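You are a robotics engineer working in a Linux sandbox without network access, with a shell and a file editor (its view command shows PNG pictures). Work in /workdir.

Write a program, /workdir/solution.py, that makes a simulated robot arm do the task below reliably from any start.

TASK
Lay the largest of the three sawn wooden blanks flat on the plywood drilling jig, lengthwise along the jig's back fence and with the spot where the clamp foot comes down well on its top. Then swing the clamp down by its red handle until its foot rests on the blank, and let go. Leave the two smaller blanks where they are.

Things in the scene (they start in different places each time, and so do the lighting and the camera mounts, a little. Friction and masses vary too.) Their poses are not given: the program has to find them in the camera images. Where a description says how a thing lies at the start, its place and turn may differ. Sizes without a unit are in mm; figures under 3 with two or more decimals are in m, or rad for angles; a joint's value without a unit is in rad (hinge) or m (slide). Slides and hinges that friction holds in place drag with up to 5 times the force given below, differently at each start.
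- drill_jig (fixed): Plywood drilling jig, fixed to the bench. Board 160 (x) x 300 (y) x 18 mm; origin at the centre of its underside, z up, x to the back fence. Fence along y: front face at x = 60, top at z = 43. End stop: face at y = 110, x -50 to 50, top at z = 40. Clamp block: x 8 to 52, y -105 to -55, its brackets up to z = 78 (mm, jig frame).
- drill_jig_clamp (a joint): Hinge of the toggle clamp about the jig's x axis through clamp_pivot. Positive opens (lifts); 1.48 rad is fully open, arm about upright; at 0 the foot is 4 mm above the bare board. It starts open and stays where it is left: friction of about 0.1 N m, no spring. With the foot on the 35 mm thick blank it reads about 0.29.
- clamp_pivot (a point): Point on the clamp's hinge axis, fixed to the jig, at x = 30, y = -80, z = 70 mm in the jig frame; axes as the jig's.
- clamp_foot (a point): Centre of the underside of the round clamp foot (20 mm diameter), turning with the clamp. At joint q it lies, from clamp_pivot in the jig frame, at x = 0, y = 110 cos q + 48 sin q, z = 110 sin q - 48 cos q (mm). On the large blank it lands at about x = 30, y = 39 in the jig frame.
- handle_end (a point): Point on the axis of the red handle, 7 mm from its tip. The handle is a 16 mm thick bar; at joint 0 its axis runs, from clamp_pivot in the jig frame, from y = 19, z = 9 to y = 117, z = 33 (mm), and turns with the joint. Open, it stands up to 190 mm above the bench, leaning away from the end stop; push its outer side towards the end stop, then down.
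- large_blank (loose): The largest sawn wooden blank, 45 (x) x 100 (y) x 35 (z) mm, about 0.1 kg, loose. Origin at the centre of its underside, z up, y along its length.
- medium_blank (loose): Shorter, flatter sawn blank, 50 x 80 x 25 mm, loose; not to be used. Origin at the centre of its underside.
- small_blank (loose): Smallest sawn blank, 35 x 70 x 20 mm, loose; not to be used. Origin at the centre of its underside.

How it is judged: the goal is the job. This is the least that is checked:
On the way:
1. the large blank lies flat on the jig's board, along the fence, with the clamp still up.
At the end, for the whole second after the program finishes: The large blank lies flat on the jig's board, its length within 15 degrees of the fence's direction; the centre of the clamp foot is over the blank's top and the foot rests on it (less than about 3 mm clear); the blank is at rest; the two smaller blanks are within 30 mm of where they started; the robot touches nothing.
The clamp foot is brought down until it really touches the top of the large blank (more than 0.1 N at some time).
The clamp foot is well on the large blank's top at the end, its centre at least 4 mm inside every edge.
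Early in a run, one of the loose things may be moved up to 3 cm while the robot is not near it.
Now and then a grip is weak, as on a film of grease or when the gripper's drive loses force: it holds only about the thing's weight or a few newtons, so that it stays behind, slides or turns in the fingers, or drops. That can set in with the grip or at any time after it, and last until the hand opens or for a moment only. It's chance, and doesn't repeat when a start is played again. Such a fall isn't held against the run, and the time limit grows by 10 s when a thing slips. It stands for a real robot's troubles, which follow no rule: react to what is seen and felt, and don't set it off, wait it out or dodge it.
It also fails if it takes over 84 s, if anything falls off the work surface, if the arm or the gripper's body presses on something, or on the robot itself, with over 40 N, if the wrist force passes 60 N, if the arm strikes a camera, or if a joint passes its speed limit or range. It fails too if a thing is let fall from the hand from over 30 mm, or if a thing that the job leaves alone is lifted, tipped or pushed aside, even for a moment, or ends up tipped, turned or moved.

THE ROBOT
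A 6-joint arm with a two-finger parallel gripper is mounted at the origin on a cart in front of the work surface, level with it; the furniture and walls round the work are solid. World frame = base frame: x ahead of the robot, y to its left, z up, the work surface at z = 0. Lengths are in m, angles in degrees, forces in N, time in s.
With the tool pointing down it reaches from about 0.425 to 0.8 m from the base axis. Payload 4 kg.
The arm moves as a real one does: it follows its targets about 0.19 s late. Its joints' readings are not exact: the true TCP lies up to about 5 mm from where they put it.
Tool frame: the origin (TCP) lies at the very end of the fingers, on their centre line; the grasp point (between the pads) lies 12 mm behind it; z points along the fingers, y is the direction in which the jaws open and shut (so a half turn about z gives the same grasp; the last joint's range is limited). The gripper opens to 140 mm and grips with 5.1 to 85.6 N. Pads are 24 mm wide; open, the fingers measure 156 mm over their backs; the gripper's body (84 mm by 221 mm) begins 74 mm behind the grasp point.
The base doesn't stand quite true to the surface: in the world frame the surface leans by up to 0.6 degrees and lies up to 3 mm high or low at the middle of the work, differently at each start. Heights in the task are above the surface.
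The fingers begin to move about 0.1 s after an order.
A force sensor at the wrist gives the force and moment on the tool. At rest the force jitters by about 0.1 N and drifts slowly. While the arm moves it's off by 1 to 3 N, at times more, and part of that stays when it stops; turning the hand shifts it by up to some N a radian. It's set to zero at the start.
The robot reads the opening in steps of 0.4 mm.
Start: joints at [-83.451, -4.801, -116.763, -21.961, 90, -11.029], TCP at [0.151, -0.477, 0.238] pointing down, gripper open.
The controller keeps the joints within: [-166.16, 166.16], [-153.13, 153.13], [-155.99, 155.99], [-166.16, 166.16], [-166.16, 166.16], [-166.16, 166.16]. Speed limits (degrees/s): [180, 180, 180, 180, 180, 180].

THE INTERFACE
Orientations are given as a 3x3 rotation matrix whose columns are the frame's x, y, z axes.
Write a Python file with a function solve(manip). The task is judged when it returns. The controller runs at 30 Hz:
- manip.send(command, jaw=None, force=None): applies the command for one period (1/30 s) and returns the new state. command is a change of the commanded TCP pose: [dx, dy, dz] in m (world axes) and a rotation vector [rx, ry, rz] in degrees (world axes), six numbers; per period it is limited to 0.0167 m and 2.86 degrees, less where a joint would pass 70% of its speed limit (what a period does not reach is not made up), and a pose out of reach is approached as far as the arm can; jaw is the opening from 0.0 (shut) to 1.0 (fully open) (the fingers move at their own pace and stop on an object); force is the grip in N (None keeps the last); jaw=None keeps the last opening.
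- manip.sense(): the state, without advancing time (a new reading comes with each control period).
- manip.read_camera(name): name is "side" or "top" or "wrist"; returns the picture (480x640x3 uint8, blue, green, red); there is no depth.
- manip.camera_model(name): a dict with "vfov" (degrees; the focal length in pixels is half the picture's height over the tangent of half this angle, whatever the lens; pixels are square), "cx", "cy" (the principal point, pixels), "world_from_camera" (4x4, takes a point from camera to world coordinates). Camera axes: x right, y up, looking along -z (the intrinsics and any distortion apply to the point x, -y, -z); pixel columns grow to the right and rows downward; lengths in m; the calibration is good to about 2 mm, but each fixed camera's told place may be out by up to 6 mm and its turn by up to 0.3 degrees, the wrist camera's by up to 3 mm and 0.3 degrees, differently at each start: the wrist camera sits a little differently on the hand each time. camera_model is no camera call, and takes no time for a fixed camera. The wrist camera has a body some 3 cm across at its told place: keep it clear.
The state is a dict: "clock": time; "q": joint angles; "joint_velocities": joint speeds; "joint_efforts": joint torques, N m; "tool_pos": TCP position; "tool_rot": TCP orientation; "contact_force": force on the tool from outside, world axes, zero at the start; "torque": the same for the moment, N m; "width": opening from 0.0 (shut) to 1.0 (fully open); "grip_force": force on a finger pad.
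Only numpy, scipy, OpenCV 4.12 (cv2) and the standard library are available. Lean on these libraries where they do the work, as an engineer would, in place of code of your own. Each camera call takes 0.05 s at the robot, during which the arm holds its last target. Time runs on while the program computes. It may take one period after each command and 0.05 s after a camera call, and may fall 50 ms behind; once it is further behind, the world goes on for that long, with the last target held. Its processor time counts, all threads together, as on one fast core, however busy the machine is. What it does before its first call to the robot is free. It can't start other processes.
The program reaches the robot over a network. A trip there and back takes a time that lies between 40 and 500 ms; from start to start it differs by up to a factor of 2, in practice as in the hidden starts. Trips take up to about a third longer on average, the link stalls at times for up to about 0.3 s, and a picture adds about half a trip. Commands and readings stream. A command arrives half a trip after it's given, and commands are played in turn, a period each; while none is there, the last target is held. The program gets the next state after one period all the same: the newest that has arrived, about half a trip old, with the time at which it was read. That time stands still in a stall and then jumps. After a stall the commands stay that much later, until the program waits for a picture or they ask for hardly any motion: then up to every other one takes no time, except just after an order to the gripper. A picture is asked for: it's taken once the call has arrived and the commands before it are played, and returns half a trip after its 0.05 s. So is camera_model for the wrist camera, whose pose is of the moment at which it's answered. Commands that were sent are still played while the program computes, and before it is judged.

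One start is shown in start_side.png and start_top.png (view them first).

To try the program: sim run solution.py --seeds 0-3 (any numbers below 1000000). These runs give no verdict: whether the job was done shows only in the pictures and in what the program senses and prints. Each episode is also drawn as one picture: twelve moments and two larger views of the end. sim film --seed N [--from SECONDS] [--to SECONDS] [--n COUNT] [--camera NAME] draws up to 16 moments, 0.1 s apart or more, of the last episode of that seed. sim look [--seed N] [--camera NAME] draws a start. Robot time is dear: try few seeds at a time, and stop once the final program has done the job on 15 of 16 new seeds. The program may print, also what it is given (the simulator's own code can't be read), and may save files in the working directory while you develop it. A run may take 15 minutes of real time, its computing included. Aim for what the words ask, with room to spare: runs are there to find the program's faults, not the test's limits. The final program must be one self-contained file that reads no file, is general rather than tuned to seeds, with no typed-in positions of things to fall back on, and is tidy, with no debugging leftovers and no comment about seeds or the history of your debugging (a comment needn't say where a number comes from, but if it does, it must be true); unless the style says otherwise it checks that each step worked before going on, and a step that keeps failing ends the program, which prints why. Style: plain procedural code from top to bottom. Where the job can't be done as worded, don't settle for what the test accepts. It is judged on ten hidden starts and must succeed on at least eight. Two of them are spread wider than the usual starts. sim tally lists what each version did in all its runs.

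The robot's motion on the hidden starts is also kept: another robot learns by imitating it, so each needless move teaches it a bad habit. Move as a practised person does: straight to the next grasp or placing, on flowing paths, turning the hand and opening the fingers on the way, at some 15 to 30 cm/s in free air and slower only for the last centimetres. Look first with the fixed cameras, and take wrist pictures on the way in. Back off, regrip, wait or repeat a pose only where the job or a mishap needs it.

View /workdir/start_side.png

View /workdir/start_top.png

```bash
cd /workdir; ls -la; sim --help; sim run --help; sim look --help; sim film --help; nproc; python3 -V
```

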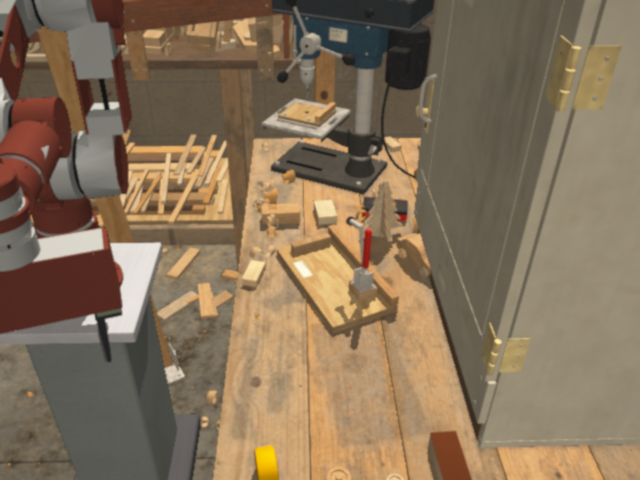

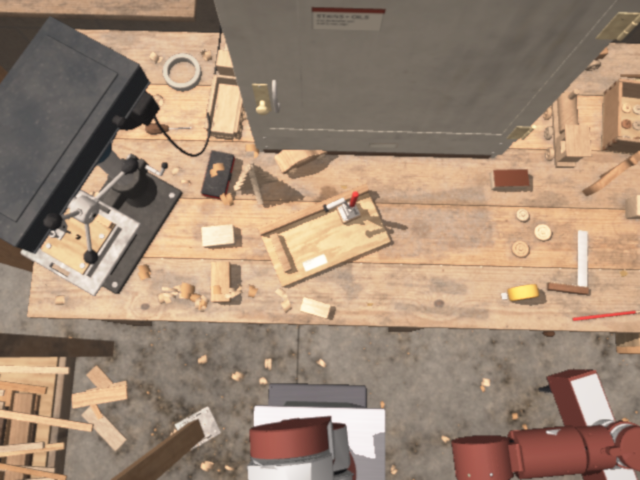

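```text
total 748
drwxr-xr-x  3 agent agent   4096 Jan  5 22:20 .
drwxr-xr-x 23 root  root    4096 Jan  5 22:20 ..
drwxr-xr-x  2 agent agent   4096 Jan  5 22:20 pics
-rw-r--r--  1 agent agent 373555 Jan  1  1970 start_side.png
-rw-r--r--  1 agent agent 373134 Jan  1  1970 start_top.png
usage: sim [-h] {run,look,film,tally} ...

positional arguments:
  {run,look,film,tally}

options:
  -h, --help            show this help message and exit
usage: sim run [-h] [--seeds SEEDS] [--film] program

positional arguments:
  program

options:
  -h, --help     show this help message and exit
  --seeds SEEDS
  --film
usage: sim look [-h] [--seed SEED] [--camera CAMERA]

options:
  -h, --help       show this help message and exit
  --seed SEED
  --camera CAMERA
usage: sim film [-h] [--seed SEED] [--from START] [--to STOP] [--n N]
                [--camera CAMERA]

options:
  -h, --help       show this help message and exit
  --seed SEED
  --from START
  --to STOP
  --n N
  --camera CAMERA
4
Python 3.13.15
```

```bash
cd /workdir; for s in 0 1 2; do sim look --seed $s; done; sim look --seed 1 --camera top;  sim look --seed 1 --camera wrist; ls -la pics; sim tally
```

```text
picture: /workdir/pics/look_1.png
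picture: /workdir/pics/look_2.png
picture: /workdir/pics/look_3.png
picture: /workdir/pics/look_4.png
picture: /workdir/pics/look_5.png
total 1904
drwxr-xr-x 2 agent agent   4096 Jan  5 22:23 .
drwxr-xr-x 3 agent agent   4096 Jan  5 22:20 ..
-rw-r--r-- 1 agent agent 369625 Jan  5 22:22 look_1.png
-rw-r--r-- 1 agent agent 380526 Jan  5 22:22 look_2.png
-rw-r--r-- 1 agent agent 378206 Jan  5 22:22 look_3.png
-rw-r--r-- 1 agent agent 367691 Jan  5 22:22 look_4.png
-rw-r--r-- 1 agent agent 434466 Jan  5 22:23 look_5.png
no runs yet
```

```bash
cd /workdir; python3 -c "
import cv2,numpy as np
a=[cv2.imread(f'pics/look_{i}.png') for i in range(1,6)];print([x.shape for x in a])
a.append(a[0]*0)
cv2.imwrite('m.png',np.vstack([np.hstack(a[:3]),np.hstack(a[3:])]))"
```

View /workdir/m.png

```text
[(480, 640, 3), (480, 640, 3), (480, 640, 3), (480, 640, 3), (480, 640, 3)]
```

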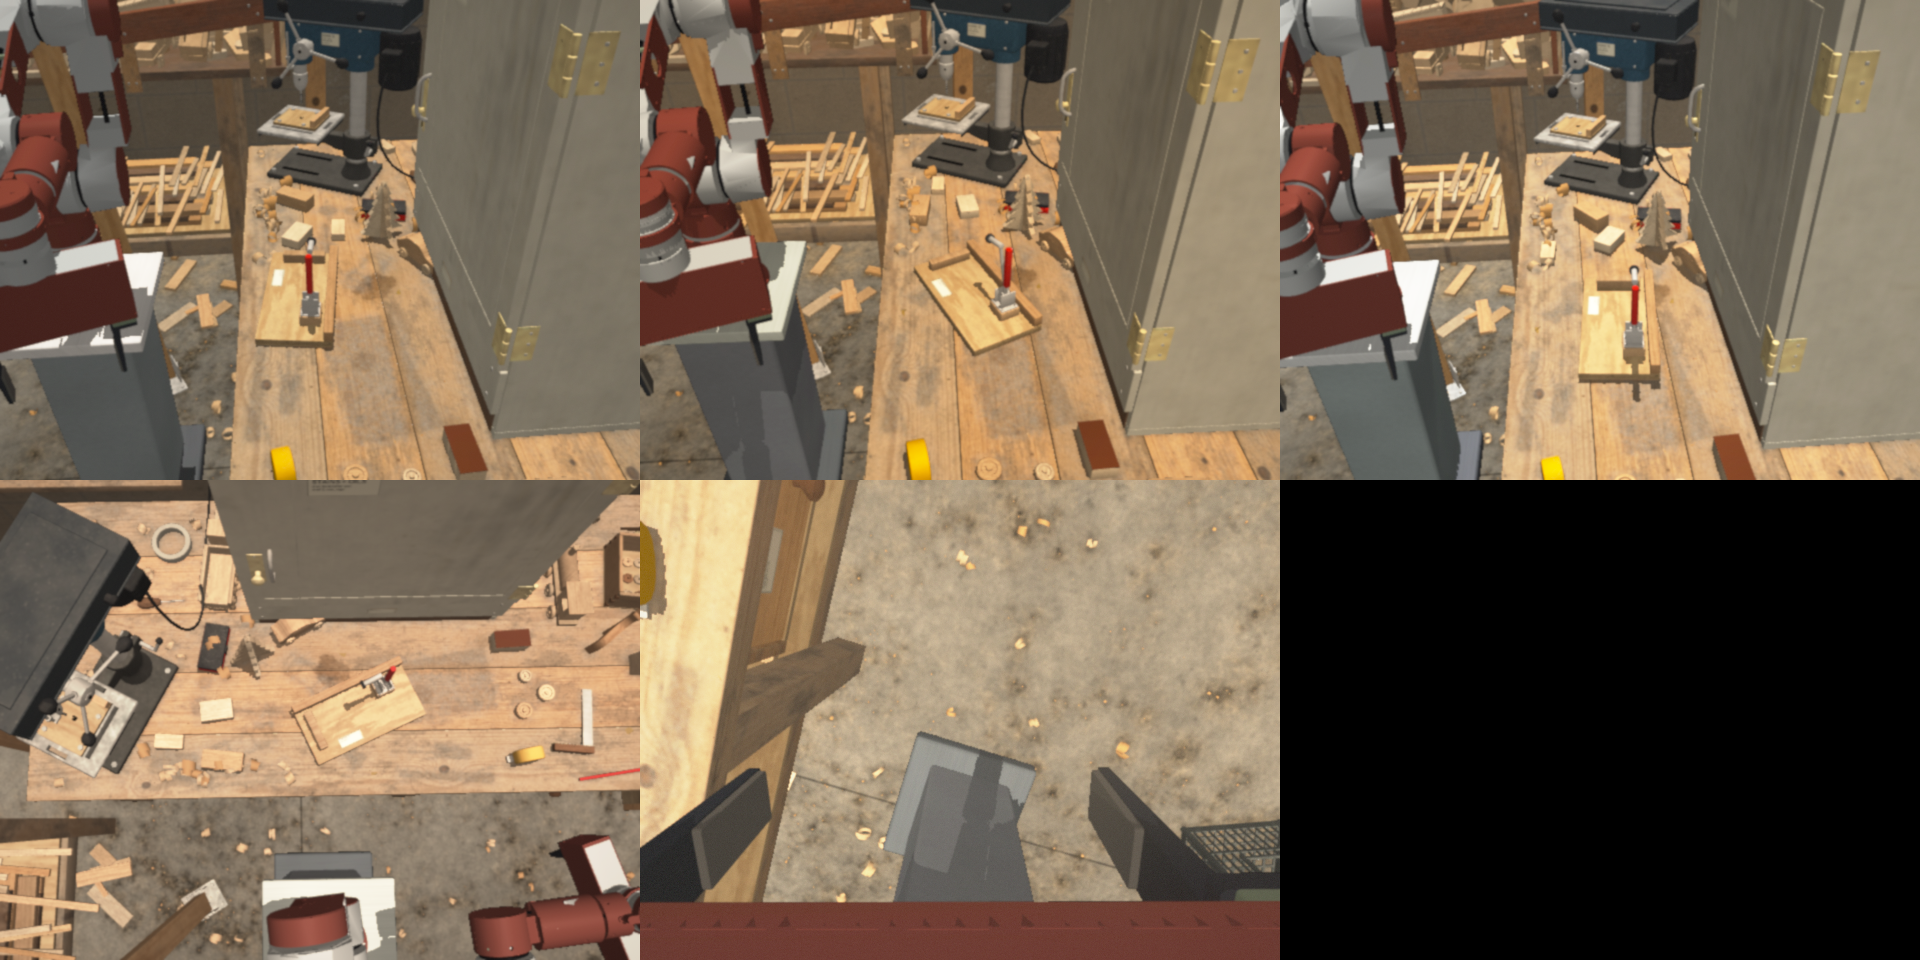

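```bash
cd /workdir; mkdir -p data; cat > cap.py <<'E'
import numpy as np, pickle, time, os
def solve(manip):
    d={'s':manip.sense()}
    for n in ('top','side','wrist'):
        t=manip.sense()['clock']
        d[n]=(manip.read_camera(n),manip.camera_model(n))
        print(n,manip.sense()['clock']-t)
    np.set_printoptions(precision=4,suppress=True)
    f='/workdir/data/c_%d.pkl'%(int(d['top'][0].sum())%1000000)
    print(f,d['s'],[d[n][1] for n in ('top','side','wrist')])
    pickle.dump(d,open(f,'wb'))
E
time sim run cap.py --seeds 0-1; ls data pics
```

```text
seed 0: ran (2.39 s)
  peaks (forces smoothed over 0.04 s; joint_speed as a share of its limit): {'wrist_N': 0.08, 'joint_speed': 0.0}
  printed:
    top 0.2083
    side 0.3333999999999999
    wrist 0.4666
    /workdir/data/c_879178.pkl {'clock': 0.0, 'q': array([ -83.4493,   -4.8011, -117.2968,  -21.6895,   90.0017,  -11.0333]), 'joint_velocities': array([ 0.0426, -0.0541, -0.2194, -0.0956, -0.2282, -0.0079]), 'joint_efforts': array([ -0.0727, -25.863 ,  25.8401,  -6.0979,  -0.0058,   0.0043]), 'tool_pos': array([ 0.1505, -0.4719,  0.2326]), 'tool_rot': array([[ 0.3021, -0.9533, -0.0016],
           [-0.9532, -0.3021,  0.014 ],
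           [-0.0138, -0.0027, -0.9999]]), 'contact_force': array([0., 0., 0.]), 'torque': array([-0.    , -0.0005,  0.0003]), 'grip_force': 0.0, 'width': 0.9997792965968959} [{'vfov': 45.84498868944311, 'cx': 316.7604218714131, 'cy': 239.67790774490993, 'world_from_camera': array([[ 0.0026,  0.9817, -0.1905,  0.2979],
           [-1.    ,  0.0019, -0.0036,  0.0394],
           [-0.0031,  0.1905,  0.9817,  1.422 ],
           [ 0.    ,  0.    ,  0.    ,  1.    ]])}, {'vfov': 44.49570713781159, 'cx': 316.1757631882046, 'cy': 231.78391420772746, 'world_from_camera': array([[ 0.9974,  0.0557, -0.0466,  0.4677],
           [-0.0697,  0.5555, -0.8286, -1.0637],
           [-0.0202,  0.8296,  0.5579,  0.8621],
           [ 0.    ,  0.    ,  0.    ,  1.    ]])}, {'vfov': 56.338318446744466, 'cx': 321.5322997391171, 'cy': 240.45713811764142, 'world_from_camera': array([[-0.9534,  0.2894,  0.0852,  0.1644],
           [-0.3016, -0.9115, -0.2797, -0.559 ],
           [-0.0033, -0.2924,  0.9563,  0.4134],
           [ 0.    ,  0.    ,  0.    ,  1.    ]])}]
seed 1: ran (2.66 s)
  peaks (forces smoothed over 0.04 s; joint_speed as a share of its limit): {'wrist_N': 0.07, 'joint_speed': 0.0}
  printed:
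    top 0.2583
    side 0.3834000000000001
    wrist 0.6083
    /workdir/data/c_762530.pkl {'clock': 0.0, 'q': array([ -83.4537,   -4.7994, -116.7678,  -21.6881,   89.9997,  -11.0286]), 'joint_velocities': array([-0.0966,  0.0366, -0.1617, -0.0305,  0.2011,  0.1851]), 'joint_efforts': array([  0.1978, -26.0284,  27.7468,  -6.1489,   0.0206,   0.01  ]), 'tool_pos': array([ 0.1508, -0.4754,  0.2374]), 'tool_rot': array([[ 0.302 , -0.9533, -0.0006],
           [-0.9533, -0.302 ,  0.0049],
           [-0.0048, -0.0009, -1.    ]]), 'contact_force': array([0., 0., 0.]), 'torque': array([0.0054, 0.0036, 0.002 ]), 'grip_force': 0.0, 'width': 0.9997792965968959} [{'vfov': 45.84498868944311, 'cx': 316.7604218714131, 'cy': 239.67790774490993, 'world_from_camera': array([[-0.019 ,  0.9872, -0.1583,  0.3092],
           [-0.9998, -0.0181,  0.0072,  0.0374],
           [ 0.0043,  0.1584,  0.9874,  1.4165],
           [ 0.    ,  0.    ,  0.    ,  1.    ]])}, {'vfov': 44.49570713781159, 'cx': 316.1757631882046, 'cy': 231.78391420772746, 'world_from_camera': array([[ 0.9986,  0.0435, -0.0295,  0.4925],
           [-0.0495,  0.5881, -0.8073, -1.0534],
           [-0.0178,  0.8076,  0.5895,  0.8895],
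           [ 0.    ,  0.    ,  0.    ,  1.    ]])}, {'vfov': 56.338318446744466, 'cx': 321.5322997391171, 'cy': 240.45713811764142, 'world_from_camera': array([[-0.9534,  0.2896,  0.0842,  0.1645],
           [-0.3016, -0.9142, -0.2708, -0.5609],
           [-0.0015, -0.2836,  0.9589,  0.419 ],
           [ 0.    ,  0.    ,  0.    ,  1.    ]])}]
2 run
data:
c_762530.pkl
c_879178.pkl

pics:
look_1.png
look_2.png
look_3.png
look_4.png
look_5.png

real	0m3.108s
user	0m0.029s
sys	0m0.008s
```

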